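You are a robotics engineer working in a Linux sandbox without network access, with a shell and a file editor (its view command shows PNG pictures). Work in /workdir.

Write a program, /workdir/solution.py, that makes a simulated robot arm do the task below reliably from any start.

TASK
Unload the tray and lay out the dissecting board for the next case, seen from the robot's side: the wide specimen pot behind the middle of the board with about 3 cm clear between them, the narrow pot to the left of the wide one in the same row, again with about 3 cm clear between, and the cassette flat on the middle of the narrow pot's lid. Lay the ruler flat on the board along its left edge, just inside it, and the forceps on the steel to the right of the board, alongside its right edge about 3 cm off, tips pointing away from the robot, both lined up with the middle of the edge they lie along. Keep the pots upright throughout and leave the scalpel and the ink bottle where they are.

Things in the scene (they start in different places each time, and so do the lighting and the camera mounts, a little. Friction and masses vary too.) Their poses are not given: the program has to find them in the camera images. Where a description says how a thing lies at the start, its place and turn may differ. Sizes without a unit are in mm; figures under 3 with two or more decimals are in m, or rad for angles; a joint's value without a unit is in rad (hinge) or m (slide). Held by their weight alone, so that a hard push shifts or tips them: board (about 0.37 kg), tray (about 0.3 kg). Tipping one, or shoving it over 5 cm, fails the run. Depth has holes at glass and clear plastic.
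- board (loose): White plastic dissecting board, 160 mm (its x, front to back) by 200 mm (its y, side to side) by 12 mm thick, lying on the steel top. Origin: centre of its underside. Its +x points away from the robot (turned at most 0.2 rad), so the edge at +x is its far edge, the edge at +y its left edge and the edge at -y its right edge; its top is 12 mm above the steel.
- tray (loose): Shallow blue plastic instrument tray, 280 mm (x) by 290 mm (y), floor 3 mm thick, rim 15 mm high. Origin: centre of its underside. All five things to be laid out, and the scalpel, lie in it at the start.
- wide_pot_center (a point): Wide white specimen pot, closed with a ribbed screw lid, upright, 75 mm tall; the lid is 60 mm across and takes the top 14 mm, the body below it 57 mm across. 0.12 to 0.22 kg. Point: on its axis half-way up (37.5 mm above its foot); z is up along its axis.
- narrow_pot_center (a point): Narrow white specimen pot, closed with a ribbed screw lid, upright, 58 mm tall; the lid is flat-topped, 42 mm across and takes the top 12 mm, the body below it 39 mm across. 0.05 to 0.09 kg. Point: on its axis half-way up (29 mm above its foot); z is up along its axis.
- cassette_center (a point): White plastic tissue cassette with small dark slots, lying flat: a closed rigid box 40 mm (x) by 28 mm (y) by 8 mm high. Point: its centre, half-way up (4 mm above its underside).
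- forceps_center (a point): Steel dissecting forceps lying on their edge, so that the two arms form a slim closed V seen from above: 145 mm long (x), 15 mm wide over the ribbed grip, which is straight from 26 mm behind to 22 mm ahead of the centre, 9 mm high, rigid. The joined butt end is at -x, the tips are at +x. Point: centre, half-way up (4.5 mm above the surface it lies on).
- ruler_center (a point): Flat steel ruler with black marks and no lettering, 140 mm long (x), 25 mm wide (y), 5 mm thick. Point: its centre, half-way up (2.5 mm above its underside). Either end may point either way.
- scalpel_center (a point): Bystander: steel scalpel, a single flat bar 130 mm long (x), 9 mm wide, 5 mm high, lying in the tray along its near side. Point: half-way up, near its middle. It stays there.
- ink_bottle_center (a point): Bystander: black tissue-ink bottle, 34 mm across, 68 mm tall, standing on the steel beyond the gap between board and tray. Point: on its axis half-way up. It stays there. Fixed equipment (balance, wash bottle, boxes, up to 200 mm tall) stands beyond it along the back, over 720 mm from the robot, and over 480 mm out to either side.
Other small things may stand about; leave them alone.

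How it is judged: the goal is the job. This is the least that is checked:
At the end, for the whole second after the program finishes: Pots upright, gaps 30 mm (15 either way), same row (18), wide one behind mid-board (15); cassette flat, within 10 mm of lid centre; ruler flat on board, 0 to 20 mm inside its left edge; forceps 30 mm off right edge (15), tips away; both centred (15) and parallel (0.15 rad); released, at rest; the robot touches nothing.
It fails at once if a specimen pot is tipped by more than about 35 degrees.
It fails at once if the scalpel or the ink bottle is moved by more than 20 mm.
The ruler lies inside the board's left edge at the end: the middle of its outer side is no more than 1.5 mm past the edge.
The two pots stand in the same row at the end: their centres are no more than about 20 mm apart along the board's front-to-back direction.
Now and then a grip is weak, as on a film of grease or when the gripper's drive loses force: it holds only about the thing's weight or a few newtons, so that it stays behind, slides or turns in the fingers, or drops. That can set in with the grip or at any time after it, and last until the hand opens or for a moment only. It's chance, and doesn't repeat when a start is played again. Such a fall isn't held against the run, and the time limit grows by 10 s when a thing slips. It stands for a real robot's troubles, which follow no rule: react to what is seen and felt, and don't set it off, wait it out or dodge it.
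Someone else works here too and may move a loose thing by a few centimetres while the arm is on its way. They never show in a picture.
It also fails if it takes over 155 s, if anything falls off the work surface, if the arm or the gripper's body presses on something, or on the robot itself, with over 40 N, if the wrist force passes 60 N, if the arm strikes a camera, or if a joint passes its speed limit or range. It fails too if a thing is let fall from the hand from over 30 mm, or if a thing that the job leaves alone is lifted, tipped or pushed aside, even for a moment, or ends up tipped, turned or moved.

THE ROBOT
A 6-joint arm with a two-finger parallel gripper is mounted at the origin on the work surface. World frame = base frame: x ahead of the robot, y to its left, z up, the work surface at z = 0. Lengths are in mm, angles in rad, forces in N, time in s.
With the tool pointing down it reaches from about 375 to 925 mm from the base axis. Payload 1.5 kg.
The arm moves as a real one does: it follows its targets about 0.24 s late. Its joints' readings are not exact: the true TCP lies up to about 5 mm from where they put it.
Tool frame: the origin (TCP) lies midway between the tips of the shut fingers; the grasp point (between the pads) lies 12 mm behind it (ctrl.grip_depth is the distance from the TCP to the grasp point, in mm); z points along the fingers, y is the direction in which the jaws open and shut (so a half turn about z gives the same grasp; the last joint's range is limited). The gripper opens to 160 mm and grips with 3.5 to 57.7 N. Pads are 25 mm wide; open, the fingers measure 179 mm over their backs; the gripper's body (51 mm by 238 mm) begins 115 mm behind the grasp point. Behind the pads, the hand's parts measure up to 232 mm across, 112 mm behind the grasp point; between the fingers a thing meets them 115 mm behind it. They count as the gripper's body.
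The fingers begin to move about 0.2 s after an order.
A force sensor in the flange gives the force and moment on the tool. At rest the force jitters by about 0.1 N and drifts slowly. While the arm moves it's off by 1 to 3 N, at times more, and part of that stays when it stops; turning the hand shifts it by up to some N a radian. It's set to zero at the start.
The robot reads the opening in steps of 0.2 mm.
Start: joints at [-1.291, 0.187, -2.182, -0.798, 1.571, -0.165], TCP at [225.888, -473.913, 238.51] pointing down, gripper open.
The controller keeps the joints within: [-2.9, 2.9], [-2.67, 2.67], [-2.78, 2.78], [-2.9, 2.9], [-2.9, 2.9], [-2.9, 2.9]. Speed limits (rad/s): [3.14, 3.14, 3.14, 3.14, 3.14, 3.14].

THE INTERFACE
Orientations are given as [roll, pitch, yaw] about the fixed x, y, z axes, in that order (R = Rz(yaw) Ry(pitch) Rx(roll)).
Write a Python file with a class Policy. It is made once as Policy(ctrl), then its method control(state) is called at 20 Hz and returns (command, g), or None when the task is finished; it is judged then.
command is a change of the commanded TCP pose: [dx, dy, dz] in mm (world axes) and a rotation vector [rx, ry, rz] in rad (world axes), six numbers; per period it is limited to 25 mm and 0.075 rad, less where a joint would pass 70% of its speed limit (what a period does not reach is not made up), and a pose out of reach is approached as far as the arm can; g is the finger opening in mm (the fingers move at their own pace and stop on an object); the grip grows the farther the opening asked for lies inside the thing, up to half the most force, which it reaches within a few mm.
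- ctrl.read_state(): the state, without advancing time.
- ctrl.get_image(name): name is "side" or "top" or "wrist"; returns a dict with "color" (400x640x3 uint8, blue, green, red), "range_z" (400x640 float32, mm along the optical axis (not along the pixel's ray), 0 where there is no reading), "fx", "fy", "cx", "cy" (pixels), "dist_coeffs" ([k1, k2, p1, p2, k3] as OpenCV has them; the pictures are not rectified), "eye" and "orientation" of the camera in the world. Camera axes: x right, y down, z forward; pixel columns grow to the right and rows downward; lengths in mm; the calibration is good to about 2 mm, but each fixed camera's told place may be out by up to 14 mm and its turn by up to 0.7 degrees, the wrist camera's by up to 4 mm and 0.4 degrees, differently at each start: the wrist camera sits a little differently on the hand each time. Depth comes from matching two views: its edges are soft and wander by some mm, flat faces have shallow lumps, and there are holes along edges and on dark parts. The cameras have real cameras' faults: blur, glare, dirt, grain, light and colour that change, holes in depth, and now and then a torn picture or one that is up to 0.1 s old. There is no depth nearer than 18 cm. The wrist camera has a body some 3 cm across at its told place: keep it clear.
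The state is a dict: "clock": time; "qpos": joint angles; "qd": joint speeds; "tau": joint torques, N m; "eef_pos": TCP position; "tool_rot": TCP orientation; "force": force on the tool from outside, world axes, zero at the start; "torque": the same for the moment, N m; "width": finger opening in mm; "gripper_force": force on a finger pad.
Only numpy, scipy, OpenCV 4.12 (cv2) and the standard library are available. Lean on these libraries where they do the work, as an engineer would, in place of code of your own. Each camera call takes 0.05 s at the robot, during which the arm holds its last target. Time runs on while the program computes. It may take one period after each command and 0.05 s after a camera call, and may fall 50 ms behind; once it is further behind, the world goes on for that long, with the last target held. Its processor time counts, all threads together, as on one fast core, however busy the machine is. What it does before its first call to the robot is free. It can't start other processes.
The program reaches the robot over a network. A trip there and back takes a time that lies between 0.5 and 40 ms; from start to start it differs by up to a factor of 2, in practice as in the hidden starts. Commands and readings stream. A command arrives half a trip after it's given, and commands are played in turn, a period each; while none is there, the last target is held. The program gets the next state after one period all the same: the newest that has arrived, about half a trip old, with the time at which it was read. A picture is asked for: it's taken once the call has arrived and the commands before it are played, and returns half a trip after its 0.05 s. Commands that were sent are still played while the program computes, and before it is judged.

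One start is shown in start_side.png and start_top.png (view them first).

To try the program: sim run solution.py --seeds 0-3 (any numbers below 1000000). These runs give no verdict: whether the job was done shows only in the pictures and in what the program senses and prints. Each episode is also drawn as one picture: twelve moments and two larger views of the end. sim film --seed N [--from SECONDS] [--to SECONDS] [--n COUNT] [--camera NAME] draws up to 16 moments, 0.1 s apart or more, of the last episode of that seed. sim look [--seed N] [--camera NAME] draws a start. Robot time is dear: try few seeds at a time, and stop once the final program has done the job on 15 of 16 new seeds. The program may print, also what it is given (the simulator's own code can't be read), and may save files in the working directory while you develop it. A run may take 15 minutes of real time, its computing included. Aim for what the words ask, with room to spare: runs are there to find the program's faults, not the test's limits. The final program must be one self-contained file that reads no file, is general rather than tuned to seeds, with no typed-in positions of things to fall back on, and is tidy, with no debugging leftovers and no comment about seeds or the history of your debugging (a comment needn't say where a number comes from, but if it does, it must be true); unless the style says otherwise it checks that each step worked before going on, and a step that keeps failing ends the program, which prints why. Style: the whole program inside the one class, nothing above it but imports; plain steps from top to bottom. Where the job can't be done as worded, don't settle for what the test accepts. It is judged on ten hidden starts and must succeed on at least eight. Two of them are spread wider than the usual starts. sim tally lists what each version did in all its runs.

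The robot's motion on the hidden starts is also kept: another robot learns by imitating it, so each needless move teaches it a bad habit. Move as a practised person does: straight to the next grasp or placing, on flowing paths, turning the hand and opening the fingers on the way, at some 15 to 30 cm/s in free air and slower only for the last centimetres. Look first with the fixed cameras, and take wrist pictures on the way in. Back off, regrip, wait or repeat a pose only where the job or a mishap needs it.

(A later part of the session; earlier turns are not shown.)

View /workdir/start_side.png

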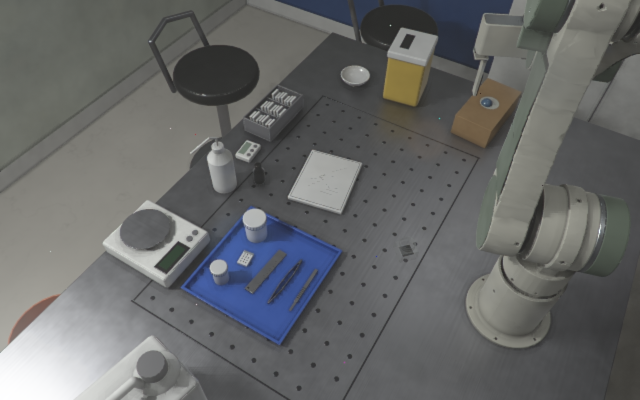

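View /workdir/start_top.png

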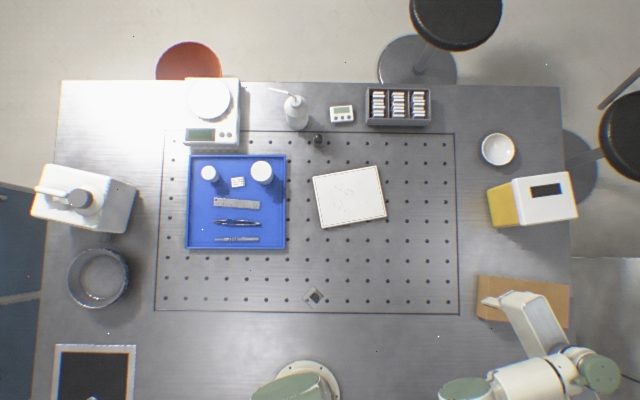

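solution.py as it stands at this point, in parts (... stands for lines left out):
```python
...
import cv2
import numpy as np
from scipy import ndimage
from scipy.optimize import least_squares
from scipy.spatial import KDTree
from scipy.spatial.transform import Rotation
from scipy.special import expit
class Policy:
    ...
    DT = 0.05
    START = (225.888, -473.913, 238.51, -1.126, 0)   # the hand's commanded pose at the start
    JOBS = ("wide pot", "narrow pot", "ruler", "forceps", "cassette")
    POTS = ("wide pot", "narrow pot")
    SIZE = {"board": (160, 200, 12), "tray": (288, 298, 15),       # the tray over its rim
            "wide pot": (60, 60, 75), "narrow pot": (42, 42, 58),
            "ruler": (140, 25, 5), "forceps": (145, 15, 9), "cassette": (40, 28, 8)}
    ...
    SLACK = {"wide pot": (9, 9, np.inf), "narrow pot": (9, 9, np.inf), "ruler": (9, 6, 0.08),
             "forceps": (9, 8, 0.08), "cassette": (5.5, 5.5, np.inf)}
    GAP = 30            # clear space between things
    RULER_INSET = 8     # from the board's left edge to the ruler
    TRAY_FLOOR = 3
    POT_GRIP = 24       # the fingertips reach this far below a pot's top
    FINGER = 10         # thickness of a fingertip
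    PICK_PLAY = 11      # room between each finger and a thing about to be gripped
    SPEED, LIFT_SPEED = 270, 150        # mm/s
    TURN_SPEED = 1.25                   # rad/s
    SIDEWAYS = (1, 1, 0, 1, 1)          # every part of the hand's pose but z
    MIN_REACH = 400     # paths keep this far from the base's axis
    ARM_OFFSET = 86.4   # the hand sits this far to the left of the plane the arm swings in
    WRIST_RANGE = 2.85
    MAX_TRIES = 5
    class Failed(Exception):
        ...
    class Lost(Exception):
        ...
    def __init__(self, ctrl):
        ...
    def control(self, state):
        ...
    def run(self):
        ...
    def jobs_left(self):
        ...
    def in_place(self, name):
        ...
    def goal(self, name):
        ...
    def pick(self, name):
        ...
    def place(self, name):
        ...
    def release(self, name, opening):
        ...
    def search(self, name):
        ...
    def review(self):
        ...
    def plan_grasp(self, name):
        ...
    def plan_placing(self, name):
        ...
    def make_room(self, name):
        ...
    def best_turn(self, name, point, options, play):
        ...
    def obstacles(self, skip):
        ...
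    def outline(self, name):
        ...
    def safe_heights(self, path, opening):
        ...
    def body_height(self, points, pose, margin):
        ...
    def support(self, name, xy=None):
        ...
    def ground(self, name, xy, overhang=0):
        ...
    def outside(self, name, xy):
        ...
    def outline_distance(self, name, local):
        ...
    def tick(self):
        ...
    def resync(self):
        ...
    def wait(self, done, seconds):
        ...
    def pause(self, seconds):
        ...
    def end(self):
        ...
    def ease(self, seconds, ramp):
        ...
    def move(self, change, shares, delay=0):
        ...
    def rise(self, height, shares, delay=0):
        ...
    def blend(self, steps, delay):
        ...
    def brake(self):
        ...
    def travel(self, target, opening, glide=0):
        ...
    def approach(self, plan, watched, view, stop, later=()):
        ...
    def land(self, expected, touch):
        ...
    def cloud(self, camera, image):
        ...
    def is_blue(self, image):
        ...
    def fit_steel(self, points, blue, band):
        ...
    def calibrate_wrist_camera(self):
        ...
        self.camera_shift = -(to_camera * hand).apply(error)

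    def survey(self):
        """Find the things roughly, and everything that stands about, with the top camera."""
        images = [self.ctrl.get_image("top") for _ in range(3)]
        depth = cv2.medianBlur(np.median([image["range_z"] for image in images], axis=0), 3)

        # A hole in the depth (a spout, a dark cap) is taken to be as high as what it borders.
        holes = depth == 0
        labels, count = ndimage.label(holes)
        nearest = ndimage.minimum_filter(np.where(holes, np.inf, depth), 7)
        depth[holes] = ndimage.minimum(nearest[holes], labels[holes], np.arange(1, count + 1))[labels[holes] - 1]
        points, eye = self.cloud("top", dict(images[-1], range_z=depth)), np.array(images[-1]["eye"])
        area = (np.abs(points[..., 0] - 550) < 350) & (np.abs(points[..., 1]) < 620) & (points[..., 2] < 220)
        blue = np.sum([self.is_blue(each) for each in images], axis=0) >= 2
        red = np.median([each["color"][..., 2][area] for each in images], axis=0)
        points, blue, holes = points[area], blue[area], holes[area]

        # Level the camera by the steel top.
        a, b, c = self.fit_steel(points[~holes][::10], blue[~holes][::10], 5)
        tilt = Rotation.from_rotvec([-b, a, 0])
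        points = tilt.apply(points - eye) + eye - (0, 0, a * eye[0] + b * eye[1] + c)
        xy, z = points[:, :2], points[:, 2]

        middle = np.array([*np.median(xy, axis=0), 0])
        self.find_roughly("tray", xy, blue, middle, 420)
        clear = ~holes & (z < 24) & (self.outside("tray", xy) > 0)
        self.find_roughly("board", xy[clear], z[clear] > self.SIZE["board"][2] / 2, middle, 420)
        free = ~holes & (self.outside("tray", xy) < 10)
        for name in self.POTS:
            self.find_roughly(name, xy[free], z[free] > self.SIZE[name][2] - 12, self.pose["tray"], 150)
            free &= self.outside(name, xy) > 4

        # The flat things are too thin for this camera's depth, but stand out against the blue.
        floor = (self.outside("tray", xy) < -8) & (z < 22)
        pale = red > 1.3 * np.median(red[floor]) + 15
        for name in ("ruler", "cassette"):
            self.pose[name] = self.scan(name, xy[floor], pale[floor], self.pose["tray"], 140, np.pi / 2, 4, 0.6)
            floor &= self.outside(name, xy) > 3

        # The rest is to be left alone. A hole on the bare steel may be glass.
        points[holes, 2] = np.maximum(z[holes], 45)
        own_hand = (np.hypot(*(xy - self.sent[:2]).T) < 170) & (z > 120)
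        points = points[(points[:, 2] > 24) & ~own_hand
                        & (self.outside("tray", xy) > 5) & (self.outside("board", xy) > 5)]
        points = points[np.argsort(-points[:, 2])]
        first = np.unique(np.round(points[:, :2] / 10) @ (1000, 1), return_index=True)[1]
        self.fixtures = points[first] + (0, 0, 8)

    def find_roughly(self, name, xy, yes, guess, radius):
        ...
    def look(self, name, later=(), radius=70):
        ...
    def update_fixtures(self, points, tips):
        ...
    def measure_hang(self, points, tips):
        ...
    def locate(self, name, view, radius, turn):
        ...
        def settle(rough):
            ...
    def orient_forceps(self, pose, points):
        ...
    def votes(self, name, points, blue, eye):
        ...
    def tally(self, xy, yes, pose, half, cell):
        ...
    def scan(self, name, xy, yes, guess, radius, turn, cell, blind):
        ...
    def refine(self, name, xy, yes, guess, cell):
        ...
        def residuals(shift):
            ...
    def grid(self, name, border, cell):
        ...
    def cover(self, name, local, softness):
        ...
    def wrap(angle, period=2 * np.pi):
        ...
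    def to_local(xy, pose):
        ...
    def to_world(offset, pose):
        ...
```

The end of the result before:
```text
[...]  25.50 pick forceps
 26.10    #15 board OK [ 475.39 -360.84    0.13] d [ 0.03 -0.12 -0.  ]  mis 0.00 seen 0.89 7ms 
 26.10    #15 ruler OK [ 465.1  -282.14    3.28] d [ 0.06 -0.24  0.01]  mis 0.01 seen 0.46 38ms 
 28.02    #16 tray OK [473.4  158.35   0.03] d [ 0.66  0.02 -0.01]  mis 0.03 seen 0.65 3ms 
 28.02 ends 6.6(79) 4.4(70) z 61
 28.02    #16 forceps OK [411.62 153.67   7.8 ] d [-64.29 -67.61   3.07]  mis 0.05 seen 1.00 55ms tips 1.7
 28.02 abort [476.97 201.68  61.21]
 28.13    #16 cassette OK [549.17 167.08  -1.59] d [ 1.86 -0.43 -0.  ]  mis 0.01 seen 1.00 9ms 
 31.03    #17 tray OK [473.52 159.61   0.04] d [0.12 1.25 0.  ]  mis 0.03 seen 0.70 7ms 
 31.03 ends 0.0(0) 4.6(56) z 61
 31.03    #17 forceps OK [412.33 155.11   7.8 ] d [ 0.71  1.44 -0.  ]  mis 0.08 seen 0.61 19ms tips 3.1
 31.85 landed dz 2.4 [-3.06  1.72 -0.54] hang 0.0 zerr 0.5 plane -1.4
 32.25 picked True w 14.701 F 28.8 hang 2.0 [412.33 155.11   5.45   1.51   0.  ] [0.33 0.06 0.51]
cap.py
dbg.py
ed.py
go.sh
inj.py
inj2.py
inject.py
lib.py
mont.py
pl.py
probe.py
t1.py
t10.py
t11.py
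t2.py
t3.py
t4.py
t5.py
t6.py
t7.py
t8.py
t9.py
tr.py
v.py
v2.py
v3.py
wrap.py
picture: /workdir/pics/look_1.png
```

```bash
cd /workdir && cat dev/lib.py dev/t11.py dev/ed.py; python3 -c "import matplotlib; print(matplotlib.__version__)"
```

View /workdir/pics/look_1.png

```text
import numpy as np, cv2, pickle, glob
from scipy.spatial.transform import Rotation as R
def load(k): return pickle.load(open(glob.glob('/workdir/data/c%d_*'%k)[0],'rb'))
def cloud(im):
    K=np.array([[im['fx'],0,im['cx']],[0,im['fy'],im['cy']],[0,0,1]])
    u,v=np.meshgrid(np.arange(640),np.arange(400))
    p=cv2.undistortPoints(np.stack([u,v],-1).reshape(-1,1,2).astype(np.float32),K,im['dist_coeffs']).reshape(400,640,2)
    r=np.dstack([p,np.ones((400,640))])
    P=(r*im['range_z'][...,None])@R.from_euler('xyz',im['orientation']).as_matrix().T+im['eye']
    P[im['range_z']==0]=np.nan
    return P
def hcol(z,lo=-20,hi=90):
    c=cv2.applyColorMap(np.clip((np.nan_to_num(z)-lo)/(hi-lo)*255,0,255).astype(np.uint8),cv2.COLORMAP_TURBO); c[np.isnan(z)]=0; return c
import sys; sys.path.insert(0,'/workdir')
from lib import *
from solution import Policy
class C:
    def __init__(s,d): s.d=d; s.i={}
    def get_image(s,n): s.i[n]=s.i.get(n,-1)+1; return s.d[n][s.i[n]%3]
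o=[]
for k in range(16):
    d=load(k); p=Policy(C(d)); p.survey(); im=np.full((330,480,3),255,np.uint8); f=lambda x,y:(int(240-(y-50)*1.2),int(330-(x-630)*1.2))
    col=hcol(p.fixtures[:,2:3],0,220)[:,0]
    for (x,y,z),c in zip(p.fixtures,col): cv2.circle(im,f(x,y),4,c.tolist(),-1)
    X=cloud(d['side'][0]).reshape(-1,3); X=X[X[:,2]>110]
    for x,y,z in X: cv2.circle(im,f(x,y),1,(0,0,0),-1)
    cv2.line(im,f(720,300),f(720,-200),(0,0,0)); cv2.rectangle(im,(0,0),(479,329),0); o.append(im)
cv2.imwrite('/workdir/pics/a.png',np.vstack([np.hstack(o[i*4:i*4+4]) for i in range(4)]))
s=open('/workdir/solution.py').read()
def cut(a,b,new):
    global s
    i=s.index(a); j=s.index(b,i); s=s[:i]+new+s[j:]
def rep(a,b):
    global s
    assert s.count(a)==1,(a,s.count(a)); s=s.replace(a,b)
def save(): open('/workdir/solution.py','w').write(s)
Traceback (most recent call last):
  File "<string>", line 1, in <module>
    import matplotlib; print(matplotlib.__version__)
    ^^^^^^^^^^^^^^^^^
ModuleNotFoundError: No module named 'matplotlib'
```

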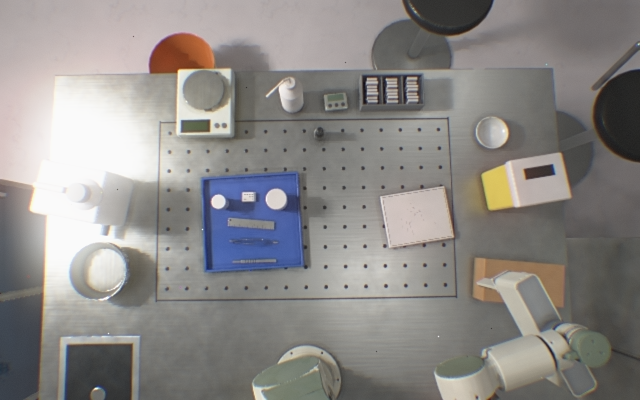

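```bash
cd /workdir/dev && cat > t12.py <<'E'
import sys; sys.path.insert(0,'/workdir')
from lib import *
from solution import Policy
np.set_printoptions(precision=1,suppress=True,linewidth=200)
log,ims,cs,pose=pickle.load(open('/workdir/logs/%s.pkl'%sys.argv[1],'rb'))
class C:
    def __init__(s): s.i=0
    def get_image(s,n): s.i+=1; return ims[s.i][1]
p=Policy(C()); p.survey(); p.pose=pose
g=p.goal('forceps'); print(g)
L=p.to_local(p.fixtures[:,:2],g); z=p.fixtures[:,2]
im=np.full((700,1200,3),255,np.uint8)
col=hcol(z[:,None],0,220)[:,0]
for (x,y),h,c in zip(L,z,col):
    if abs(y)<150: cv2.circle(im,(int(300-y*2),int(350-x*2)),4,c.tolist(),-1)
    if abs(x)<50 and abs(y)<150: cv2.circle(im,(int(900-y*2),int(650-h*2)),3,c.tolist(),-1)
cv2.rectangle(im,(285,205),(315,495),0); cv2.line(im,(900,0),(900,650),0)
X=cloud(ims[1][1]).reshape(-1,3); X=X[~np.isnan(X[:,0])]; l=p.to_local(X[:,:2],g)
for (x,y),h in zip(l,X[:,2]):
    if abs(x)<50 and abs(y)<150: cv2.circle(im,(int(900-y*2),int(650-h*2)),1,(0,0,0),-1)
for n,i,st,_ in ims[4:]:
    X=cloud(i).reshape(-1,3)[::7]; X=X[~np.isnan(X[:,0])]; l=p.to_local(X[:,:2],g); m=(abs(l[:,0])<50)&(l[:,1]<-20)&(l[:,1]>-150)&(X[:,2]>24)
    print(st['clock'],m.sum(), l[m,1].max(initial=-999), X[m,2].max(initial=0))
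    for (x,y),h in zip(l[m],X[m,2]): cv2.circle(im,(int(900-y*2),int(650-h*2)),1,(255,0,255),-1)
cv2.imwrite('/workdir/pics/a.png',im)
E
python3 t12.py 4093_11915
```

View /workdir/pics/a.png

```text
[ 492.9 -495.2    0.1]
3.2583 0 -999.0 0.0
3.525 0 -999.0 0.0
7.1417 0 -999.0 0.0
7.8083 0 -999.0 0.0
9.975 0 -999.0 0.0
12.4417 0 -999.0 0.0
12.7167 0 -999.0 0.0
16.7333 0 -999.0 0.0
18.55 0 -999.0 0.0
20.4167 0 -999.0 0.0
24.2333 0 -999.0 0.0
26.1 0 -999.0 0.0
28.0167 0 -999.0 0.0
31.0333 0 -999.0 0.0
```

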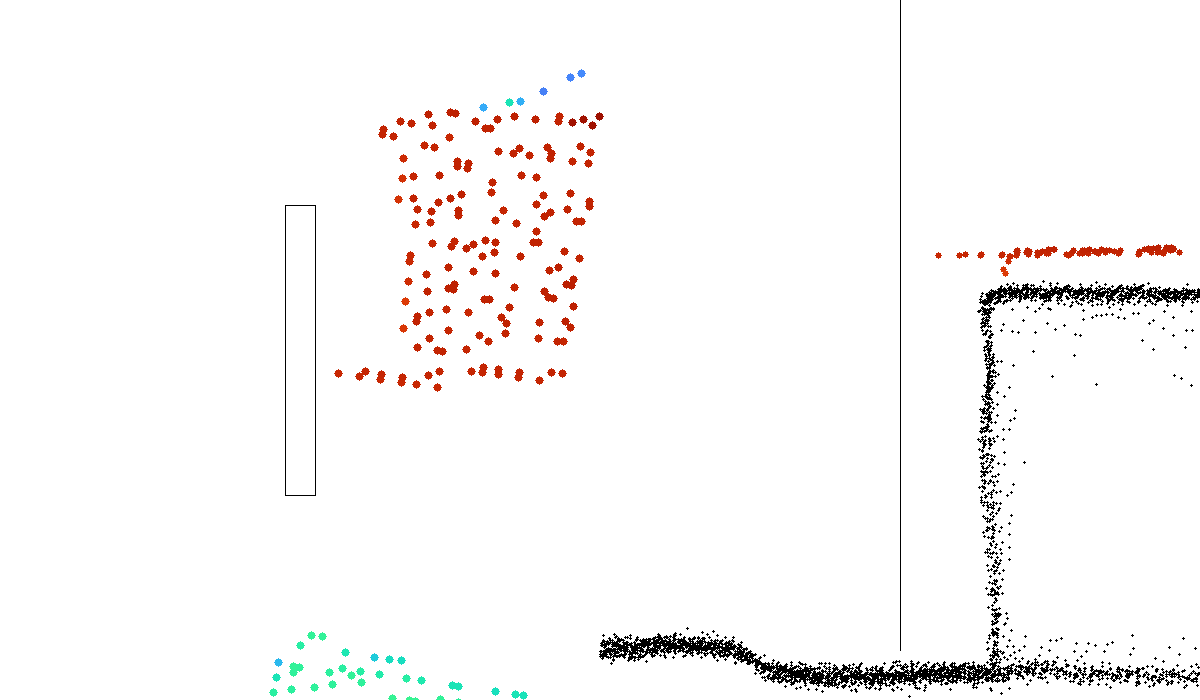

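```bash
cd /workdir && for f in old/*.txt logs/*.txt; do echo $f; grep -E "#[0-9]+ forceps" $f | head -5 | cut -c1-130; done | head -150; ls old | wc -l
```

```bash
cd /workdir/dev && python3 - <<'E'
from ed import *
import ed
cut("        # A hole in the depth (a spout","        points, eye = self.cloud(\"top\"",'''        # A hole in the depth along an edge is the ground behind it. Any other (a spout, a dark cap)
        # is taken to be as high as what it joins.
        holes = depth == 0
        labels, count = ndimage.label(holes)
        nearest = ndimage.minimum_filter(np.where(holes, np.inf, depth), 9)[holes]
        farthest = ndimage.maximum_filter(depth, 9)[holes]
        joined = ndimage.minimum(nearest, labels[holes], np.arange(1, count + 1))[labels[holes] - 1]
        depth[holes] = np.where(farthest - nearest > 20, farthest, joined)
''')
save()
E
python3 t11.py; cp ../pics/a.png ../pics/b.png; python3 t12.py 4093_11915 >/dev/null
```

View /workdir/pics/a.png

View /workdir/pics/b.png

```text
old/3833_11918.txt
  4.29    #4 forceps OK [413.57 220.73   1.52] d [413.57 220.73   1.52]  mis 0.04 seen 0.99 39ms tips 1.4
 11.90    #9 forceps no [413.86 221.1    1.52] d [0.29 0.37 0.  ]  mis 0.10 seen 0.24 20ms tips 1.4
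 18.93    #13 forceps OK [414.78 219.05   1.52] d [ 1.21 -1.69 -0.01]  mis 0.03 seen 0.66 30ms tips 2.5
 25.57    #16 forceps OK [415.7  221.17   1.52] d [0.92 2.12 0.  ]  mis 0.05 seen 0.71 31ms tips 4.1
 31.06    #18 forceps OK [ 398.91 -307.81   -0.11] d [ 1.5  -0.87  0.  ]  mis 0.09 seen 0.49 31ms tips 5.7
old/3862_12070.txt
  4.53    #4 forceps OK [445.33 318.37   1.67] d [445.33 318.37   1.67]  mis 0.03 seen 0.89 22ms tips 0.7
 13.93    #9 forceps no [445.33 318.37   1.67] d [0. 0. 0.]  mis 0.59 seen 0.41 22ms tips 0.7
 21.91    #12 forceps OK [447.96 317.65   1.67] d [ 2.63 -0.72  0.  ]  mis 0.06 seen 0.57 7ms tips 2.8
 30.07    #15 forceps OK [447.33 320.83   1.67] d [-0.63  3.18 -0.  ]  mis 0.11 seen 0.71 12ms tips 4.3
 37.00    #18 forceps OK [ 430.52 -438.91    0.17] d [ 0.22 -0.17  0.  ]  mis 0.06 seen 0.51 16ms tips 5.9
old/3904_12045.txt
  2.93    #4 forceps no [ 573.93 -134.06    1.45] d [ 573.93 -134.06    1.45]  mis 0.02 seen 0.17 33ms tips 0.0
  9.92    #8 forceps OK [ 573.22 -125.52    1.48] d [ 573.22 -125.52    1.48]  mis 0.05 seen 0.65 46ms tips 1.3
 18.92    #11 forceps OK [ 575.29 -124.02    1.47] d [ 2.07  1.5  -0.01]  mis 0.09 seen 0.74 21ms tips 2.5
 25.48    #14 forceps OK [ 575.37 -123.5     1.47] d [ 0.08  0.52 -0.  ]  mis 0.05 seen 0.47 27ms tips 3.7
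 30.63    #17 forceps OK [555.43  53.24  -0.17] d [0.16 0.51 0.  ]  mis 0.05 seen 0.52 34ms tips 5.2
old/3938_12201.txt
  1.84    #4 forceps no [ 423.11 -289.14    1.61] d [ 423.11 -289.14    1.61]  mis 0.42 seen 0.35 34ms tips 0.0
 10.87    #8 forceps OK [ 297.84 -307.      1.4 ] d [ 297.84 -307.      1.4 ]  mis 0.12 seen 0.78 37ms tips 0.4
 20.38    #11 forceps OK [ 298.25 -307.25    1.4 ] d [ 0.41 -0.25  0.  ]  mis 0.06 seen 0.87 26ms tips 1.5
 29.12    #14 forceps OK [ 300.12 -304.36    1.4 ] d [ 1.87  2.89 -0.  ]  mis 0.06 seen 0.57 31ms tips 2.3
 34.45    #16 forceps OK [367.78 128.94  -0.2 ] d [ 1.84  0.36 -0.01]  mis 0.07 seen 0.55 39ms tips 3.9
old/3948_12124.txt
  3.73    #4 forceps no [576.16 186.49   1.14] d [576.16 186.49   1.14]  mis 0.51 seen 0.62 43ms tips 0.0
 12.17    #9 forceps OK [512.78 211.21   1.56] d [512.78 211.21   1.56]  mis 0.06 seen 1.00 38ms tips 2.1
 20.09    #13 forceps OK [515.63 208.82   1.55] d [ 2.85 -2.4  -0.  ]  mis 0.05 seen 0.47 21ms tips 4.2
 26.43    #16 forceps OK [515.55 213.23   1.55] d [-0.08  4.42 -0.  ]  mis 0.05 seen 0.74 35ms tips 5.4
 32.01    #18 forceps OK [ 547.41 -333.37   -0.07] d [ 1.05 -0.55 -0.  ]  mis 0.04 seen 0.51 31ms tips 6.0
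old/3964_12101.txt
  2.36    #4 forceps no None d [0. 0. 0.]  mis 0.48 seen 0.67 31ms tips 0.0
 10.96    #9 forceps OK [ 466.35 -285.65    1.65] d [ 466.35 -285.65    1.65]  mis 0.03 seen 1.00 50ms tips 1.4
 20.63    #13 forceps OK [ 467.65 -287.21    1.65] d [ 1.3  -1.56  3.15]  mis 0.05 seen 0.65 10ms tips 1.2
 29.18    #16 forceps OK [ 467.07 -285.5     1.66] d [-0.58  1.7   0.  ]  mis 0.05 seen 0.51 12ms tips 2.6
 34.57    #18 forceps OK [491.54 130.33  -0.08] d [ 0.88  0.6  -0.01]  mis 0.07 seen 0.56 15ms tips 4.0
old/4021_11956.txt
  4.41    #4 forceps OK [314.46 310.74   1.46] d [314.46 310.74   1.46] mis 0.14 seen 0.95 49ms tips 1.1
 12.89    #9 forceps no [309.91 287.2    1.19] d [ -4.55 -23.54  -0.27] mis 0.00 seen 0.00 11ms tips 1.1
 20.56    #13 forceps OK [316.71 309.19   1.48] d [ 2.25 -1.55  0.01] mis 0.03 seen 0.71 22ms tips 3.0
 28.09    #16 forceps OK [318.29 311.97   1.47] d [ 1.58  2.79 -0.01] mis 0.07 seen 0.75 32ms tips 3.4
 34.52    #18 forceps OK [ 377.59 -386.11   -0.11] d [ 1.68 -1.17 -0.  ] mis 0.04 seen 0.52 35ms tips 3.0
old/4030_12176.txt
  2.82    #4 forceps OK [ 465.55 -244.72    1.61] d [ 465.55 -244.72    1.61]  mis 0.12 seen 0.55 43ms tips 0.8
 11.37    #9 forceps OK [ 464.97 -242.42    1.59] d [-0.59  2.3  -0.02]  mis 0.11 seen 0.98 26ms tips 1.8
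 20.54    #13 forceps OK [ 466.98 -243.65    1.59] d [ 2.02 -1.23  0.  ]  mis 0.08 seen 1.00 29ms tips 4.1
 29.19    #16 forceps OK [ 467.7  -244.26    1.59] d [ 0.72 -0.61 -0.  ]  mis 0.05 seen 0.48 31ms tips 4.9
 34.41    #18 forceps OK [511.51 175.39  -0.18] d [ 1.41  0.52 -0.  ]  mis 0.04 seen 0.54 46ms tips 4.8
old/4045_12228.txt
  2.99    #4 forceps OK [ 463.54 -229.86    1.36] d [ 463.54 -229.86    1.36]  mis 0.08 seen 0.96 38ms tips 0.7
 11.00    #9 forceps OK [ 463.82 -229.11    1.37] d [0.28 0.74 0.01]  mis 0.12 seen 0.74 19ms tips 1.0
 20.13    #12 forceps OK [ 465.66 -228.47    1.36] d [ 1.83  0.64 -0.01]  mis 0.07 seen 1.00 35ms tips 2.5
 28.40    #15 forceps OK [ 467.31 -229.12    1.37] d [ 1.65 -0.65  0.  ]  mis 0.06 seen 0.47 31ms tips 2.5
 33.52    #17 forceps OK [510.2  136.95  -0.17] d [1.65 0.04 0.  ]  mis 0.07 seen 0.56 35ms tips 3.7
old/4055_11993.txt
  4.00    #4 forceps no [549.48 192.71   1.74] d [549.48 192.71   1.74]  mis 0.66 seen 0.66 55ms tips 0.0
 11.74    #9 forceps OK [496.56 238.07   1.31] d [496.56 238.07   1.31]  mis 0.03 seen 0.93 54ms tips 1.1
 20.36    #13 forceps OK [499.38 236.53   1.31] d [ 2.82 -1.54  0.01]  mis 0.05 seen 0.44 28ms tips 2.9
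 26.82    #16 forceps OK [499.67 240.29   1.3 ] d [ 0.29  3.76 -0.01]  mis 0.07 seen 0.76 31ms tips 3.6
 32.33    #18 forceps OK [ 504.52 -301.26   -0.14] d [ 1.04 -0.53 -0.  ]  mis 0.09 seen 0.50 30ms tips 5.2
old/4066_12149.txt
  4.35    #4 forceps OK [517.62 275.38   1.8 ] d [517.62 275.38   1.8 ]  mis 0.03 seen 0.55 17ms tips 0.5
 14.24    #9 forceps OK [517.28 275.71   1.8 ] d [-0.34  0.34 -0.01]  mis 0.05 seen 0.99 8ms tips 2.0
 22.45    #13 forceps OK [519.89 273.23   1.8 ] d [ 2.62 -2.48  0.  ]  mis 0.02 seen 0.47 10ms tips 3.8
 30.16    #16 forceps OK [518.57 277.78   1.8 ] d [-1.32  4.55  0.  ]  mis 0.06 seen 0.71 16ms tips 5.6
 30.43    #17 forceps OK [518.22 277.88   1.8 ] d [-0.35  0.1  -0.  ]  mis 0.10 seen 0.63 18ms tips 7.1
old/4095_11997.txt
  3.98    #4 forceps OK [491.22 145.28   1.3 ] d [491.22 145.28   1.3 ]  mis 0.03 seen 0.82 18ms tips 0.9
 12.22    #9 forceps no [491.22 145.28  -1.84] d [0. 0. 0.]  mis 0.00 seen 0.00 18ms tips 0.0
 18.55    #12 forceps OK [492.49 142.27   1.31] d [ 1.27 -3.01  3.14]  mis 0.06 seen 0.52 7ms tips 2.2
 25.15    #15 forceps OK [493.28 148.17   1.3 ] d [ 0.79  5.9  -0.  ]  mis 0.07 seen 0.75 35ms tips 3.5
 25.43    #16 forceps OK [493.41 149.2    1.3 ] d [ 0.13  1.03 -0.  ]  mis 0.04 seen 0.64 11ms tips 4.8
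old/4145_11916.txt
  2.57    #4 forceps OK [ 426.79 -281.22    1.66] d [ 426.79 -281.22    1.66] mis 0.05 seen 1.00 43ms tips 3.1
  9.84    #9 forceps no [ 377.18 -279.61    1.5 ] d [-49.61   1.61  -0.17] mis 0.70 seen 0.35 26ms tips 3.1
 18.22    #12 forceps OK [ 428.26 -283.34    1.66] d [ 1.46 -2.12  0.  ] mis 0.05 seen 0.67 25ms tips 5.1
 25.87    #15 forceps OK [ 426.2  -278.95    1.66] d [-2.06  4.39 -0.  ] mis 0.06 seen 0.54 35ms tips 5.5
 26.14    #16 forceps OK [ 426.38 -279.31    1.66] d [ 0.17 -0.36 -0.  ] mis 0.05 seen 0.61 39ms tips 5.6
old/4176_12198.txt
  3.77    #4 forceps no None d [0. 0. 0.]  mis 0.58 seen 0.66 36ms tips 0.0
 13.12    #9 forceps OK [388.65 285.95   1.55] d [388.65 285.95   1.55]  mis 0.06 seen 0.98 18ms tips 1.5
 21.18    #12 forceps OK [390.79 284.41   1.58] d [ 2.15 -1.53  0.02]  mis 0.05 seen 0.57 10ms tips 3.0
 29.17    #15 forceps OK [389.65 287.42   1.57] d [-1.15  3.01 -0.  ]  mis 0.07 seen 0.73 19ms tips 4.7
 35.36    #17 forceps OK [ 354.29 -408.41    0.03] d [ 0.97 -0.2   0.01]  mis 0.07 seen 0.51 23ms tips 6.1
old/4212_12079.txt
  4.06    #4 forceps no None d [0. 0. 0.]  mis 0.50 seen 0.64 35ms tips 0.0
 11.98    #9 forceps OK [477.58 266.7    1.68] d [477.58 266.7    1.68]  mis 0.11 seen 0.77 43ms tips 0.5
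 19.41    #12 forceps OK [479.01 267.84   1.67] d [ 1.42  1.14 -0.  ]  mis 0.08 seen 1.00 11ms tips 2.5
 26.76    #15 forceps OK [480.87 268.92   1.68] d [1.87 1.08 0.01]  mis 0.05 seen 0.72 17ms tips 4.1
 32.91    #17 forceps OK [ 591.2  -391.56    0.14] d [ 0.54 -0.53  0.  ]  mis 0.07 seen 0.50 19ms tips 5.3
old/4215_12100.txt
  2.72    #4 forceps OK [ 455.3  -273.36    1.36] d [ 455.3  -273.36    1.36]  mis 0.06 seen 0.94 49ms tips 1.5
 10.96    #9 forceps no [ 411.82 -270.79    1.26] d [-43.48   2.57  -0.1 ]  mis 0.69 seen 0.34 24ms tips 1.5
 20.44    #12 forceps OK [ 457.21 -274.74    1.37] d [ 1.91 -1.38  0.01]  mis 0.04 seen 0.66 23ms tips 3.3
 28.85    #15 forceps OK [ 457.27 -271.79    1.37] d [ 0.05  2.95 -0.01]  mis 0.10 seen 0.49 31ms tips 4.9
 34.00    #17 forceps OK [480.02 121.02   0.11] d [1.93 0.4  0.  ]  mis 0.05 seen 0.56 37ms tips 5.3
old/4246_11981.txt
  2.82    #4 forceps OK [ 489.89 -222.18    1.72] d [ 489.89 -222.18    1.72]  mis 0.05 seen 1.00 19ms tips 2.1
 10.51    #9 forceps OK [ 489.81 -221.03    1.72] d [-0.08  1.15  0.  ]  mis 0.04 seen 0.59 6ms tips 2.8
 19.07    #12 forceps OK [ 491.92 -221.65    1.71] d [ 2.1  -0.62 -0.01]  mis 0.04 seen 0.74 9ms tips 4.1
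 27.10    #15 forceps OK [ 491.44 -219.34    1.72] d [-0.47  2.31  0.  ]  mis 0.03 seen 0.53 12ms tips 5.1
 32.23    #17 forceps OK [539.66  81.03  -0.07] d [ 0.49  0.39 -0.  ]  mis 0.04 seen 0.54 16ms tips 5.7
old/4254_12036.txt
  2.86    #4 forceps OK [ 407.23 -227.39    1.58] d [ 407.23 -227.39    1.58]  mis 0.10 seen 0.99 41ms tips 0.7
  9.78    #9 forceps OK [ 406.97 -227.63    1.58] d [-0.27 -0.24 -0.  ]  mis 0.12 seen 0.88 19ms tips 1.1
 17.87    #12 forceps OK [ 408.47 -226.61    1.59] d [1.5  1.02 0.01]  mis 0.05 seen 1.00 31ms tips 2.3
 25.18    #15 forceps OK [ 408.55 -226.89    1.59] d [ 0.09 -0.28  0.01]  mis 0.05 seen 0.51 27ms tips 3.6
 30.20    #17 forceps OK [478.23  -3.59  -0.04] d [ 1.45  0.58 -0.  ]  mis 0.07 seen 0.57 31ms tips 5.7
old/4262_12192.txt
  4.14    #4 forceps no [535.78 237.2    1.47] d [535.78 237.2    1.47]  mis 0.05 seen 0.29 41ms tips 0.0
 12.28    #9 forceps OK [534.59 235.88   1.48] d [534.59 235.88   1.48]  mis 0.06 seen 0.91 54ms tips 1.7
 20.26    #12 forceps OK [536.72 236.58   1.48] d [ 2.13  0.7  -0.  ]  mis 0.04 seen 0.44 26ms tips 3.3
 26.67    #15 forceps OK [537.32 240.53   1.48] d [0.6  3.95 0.  ]  mis 0.06 seen 0.72 39ms tips 4.5
 32.17    #17 forceps OK [ 513.43 -267.94   -0.11] d [ 1.38 -0.75 -0.  ]  mis 0.06 seen 0.50 38ms tips 5.4
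old/4287_12171.txt
  2.85    #4 forceps no [ 592.73 -162.67    1.69] d [ 592.73 -162.67    1.69]  mis 0.75 seen 0.24 43ms tips 0.0
 10.53    #9 forceps OK [ 468.38 -152.44    1.66] d [ 468.38 -152.44    1.66]  mis 0.12 seen 0.97 43ms tips 0.7
 18.62    #12 forceps OK [ 469.63 -152.37    1.67] d [1.25 0.07 0.  ]  mis 0.05 seen 1.00 24ms tips 1.4
 25.98    #15 forceps OK [ 469.97 -152.66    1.66] d [ 0.35 -0.29 -0.  ]  mis 0.06 seen 0.51 28ms tips 2.5
 31.02    #17 forceps OK [507.33 105.91  -0.14] d [1.93 0.8  0.  ]  mis 0.05 seen 0.54 38ms tips 4.0
logs/4019_11821.txt
  3.76    #4 forceps OK [524.18 120.17   1.61] d [524.18 120.17   1.61]  mis 0.03 seen 0.43 46ms tips 0.4
 11.53    #9 forceps no [524.18 120.17   1.61] d [0. 0. 0.]  mis 0.12 seen 0.03 26ms tips 0.4
 18.12    #12 forceps OK [525.73 121.62   1.63] d [1.55 1.45 0.01]  mis 0.06 seen 0.58 13ms tips 0.9
 24.79    #15 forceps OK [525.51 123.23   1.63] d [-0.22  1.61 -0.  ]  mis 0.05 seen 0.71 19ms tips 2.4
 30.66    #17 forceps OK [ 517.8  -445.46    0.04] d [ 1.67 -1.58  0.  ]  mis 0.06 seen 0.52 23ms tips 2.3
logs/4038_12274.txt
  2.63    #4 forceps OK [ 489.58 -283.65    1.67] d [ 489.58 -283.65    1.67]  mis 0.64 seen 0.73 62ms tips 0.5
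 11.38    #9 forceps OK [ 490.01 -282.07    1.65] d [ 0.43  1.57 -0.01]  mis 0.05 seen 1.00 17ms tips 3.3
 20.58    #12 forceps OK [ 491.06 -283.16    1.66] d [ 1.05 -1.09  0.01]  mis 0.04 seen 0.62 14ms tips 5.2
 28.38    #15 forceps OK [ 490.79 -282.04    1.65] d [-0.27  1.12 -0.01]  mis 0.06 seen 0.47 12ms tips 6.6
 33.71    #17 forceps OK [448.59  34.64  -0.09] d [1.46 0.21 0.  ]  mis 0.06 seen 0.54 23ms tips 8.3
logs/4093_11915.txt
  3.48    #4 forceps OK [475.91 221.28   4.73] d [475.91 221.28   4.73]  mis 0.15 seen 0.34 53ms tips 0.5
 12.62    #9 forceps no [475.91 221.28   4.73] d [0. 0. 0.]  mis 0.67 seen 1.00 46ms tips 0.5
 20.53    #13 forceps no [475.91 221.28   4.73] d [0. 0. 0.]  mis 0.61 seen 0.52 46ms tips 0.5
 28.02    #16 forceps OK [411.62 153.67   7.8 ] d [-64.29 -67.61   3.07]  mis 0.05 seen 1.00 55ms tips 1.7
 31.03    #17 forceps OK [412.33 155.11   7.8 ] d [ 0.71  1.44 -0.  ]  mis 0.08 seen 0.61 19ms tips 3.1
logs/4186_12074.txt
  2.97    #4 forceps OK [ 441.37 -194.42    1.79] d [ 441.37 -194.42    1.79]  mis 0.08 seen 0.99 49ms tips 1.3
  9.65    #9 forceps OK [ 442.24 -195.68    1.8 ] d [ 0.87 -1.26  0.02]  mis 0.06 seen 0.37 5ms tips 1.9
 18.32    #13 forceps OK [ 443.29 -195.04    1.78] d [ 1.04  0.64 -0.02]  mis 0.05 seen 1.00 13ms tips 4.1
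 25.40    #16 forceps OK [ 444.01 -194.52    1.79] d [0.72 0.52 0.01]  mis 0.05 seen 0.53 16ms tips 4.6
 30.68    #18 forceps OK [471.48   2.4   -0.2 ] d [ 1.39  0.41 -0.  ]  mis 0.05 seen 0.53 19ms tips 5.7
40
```

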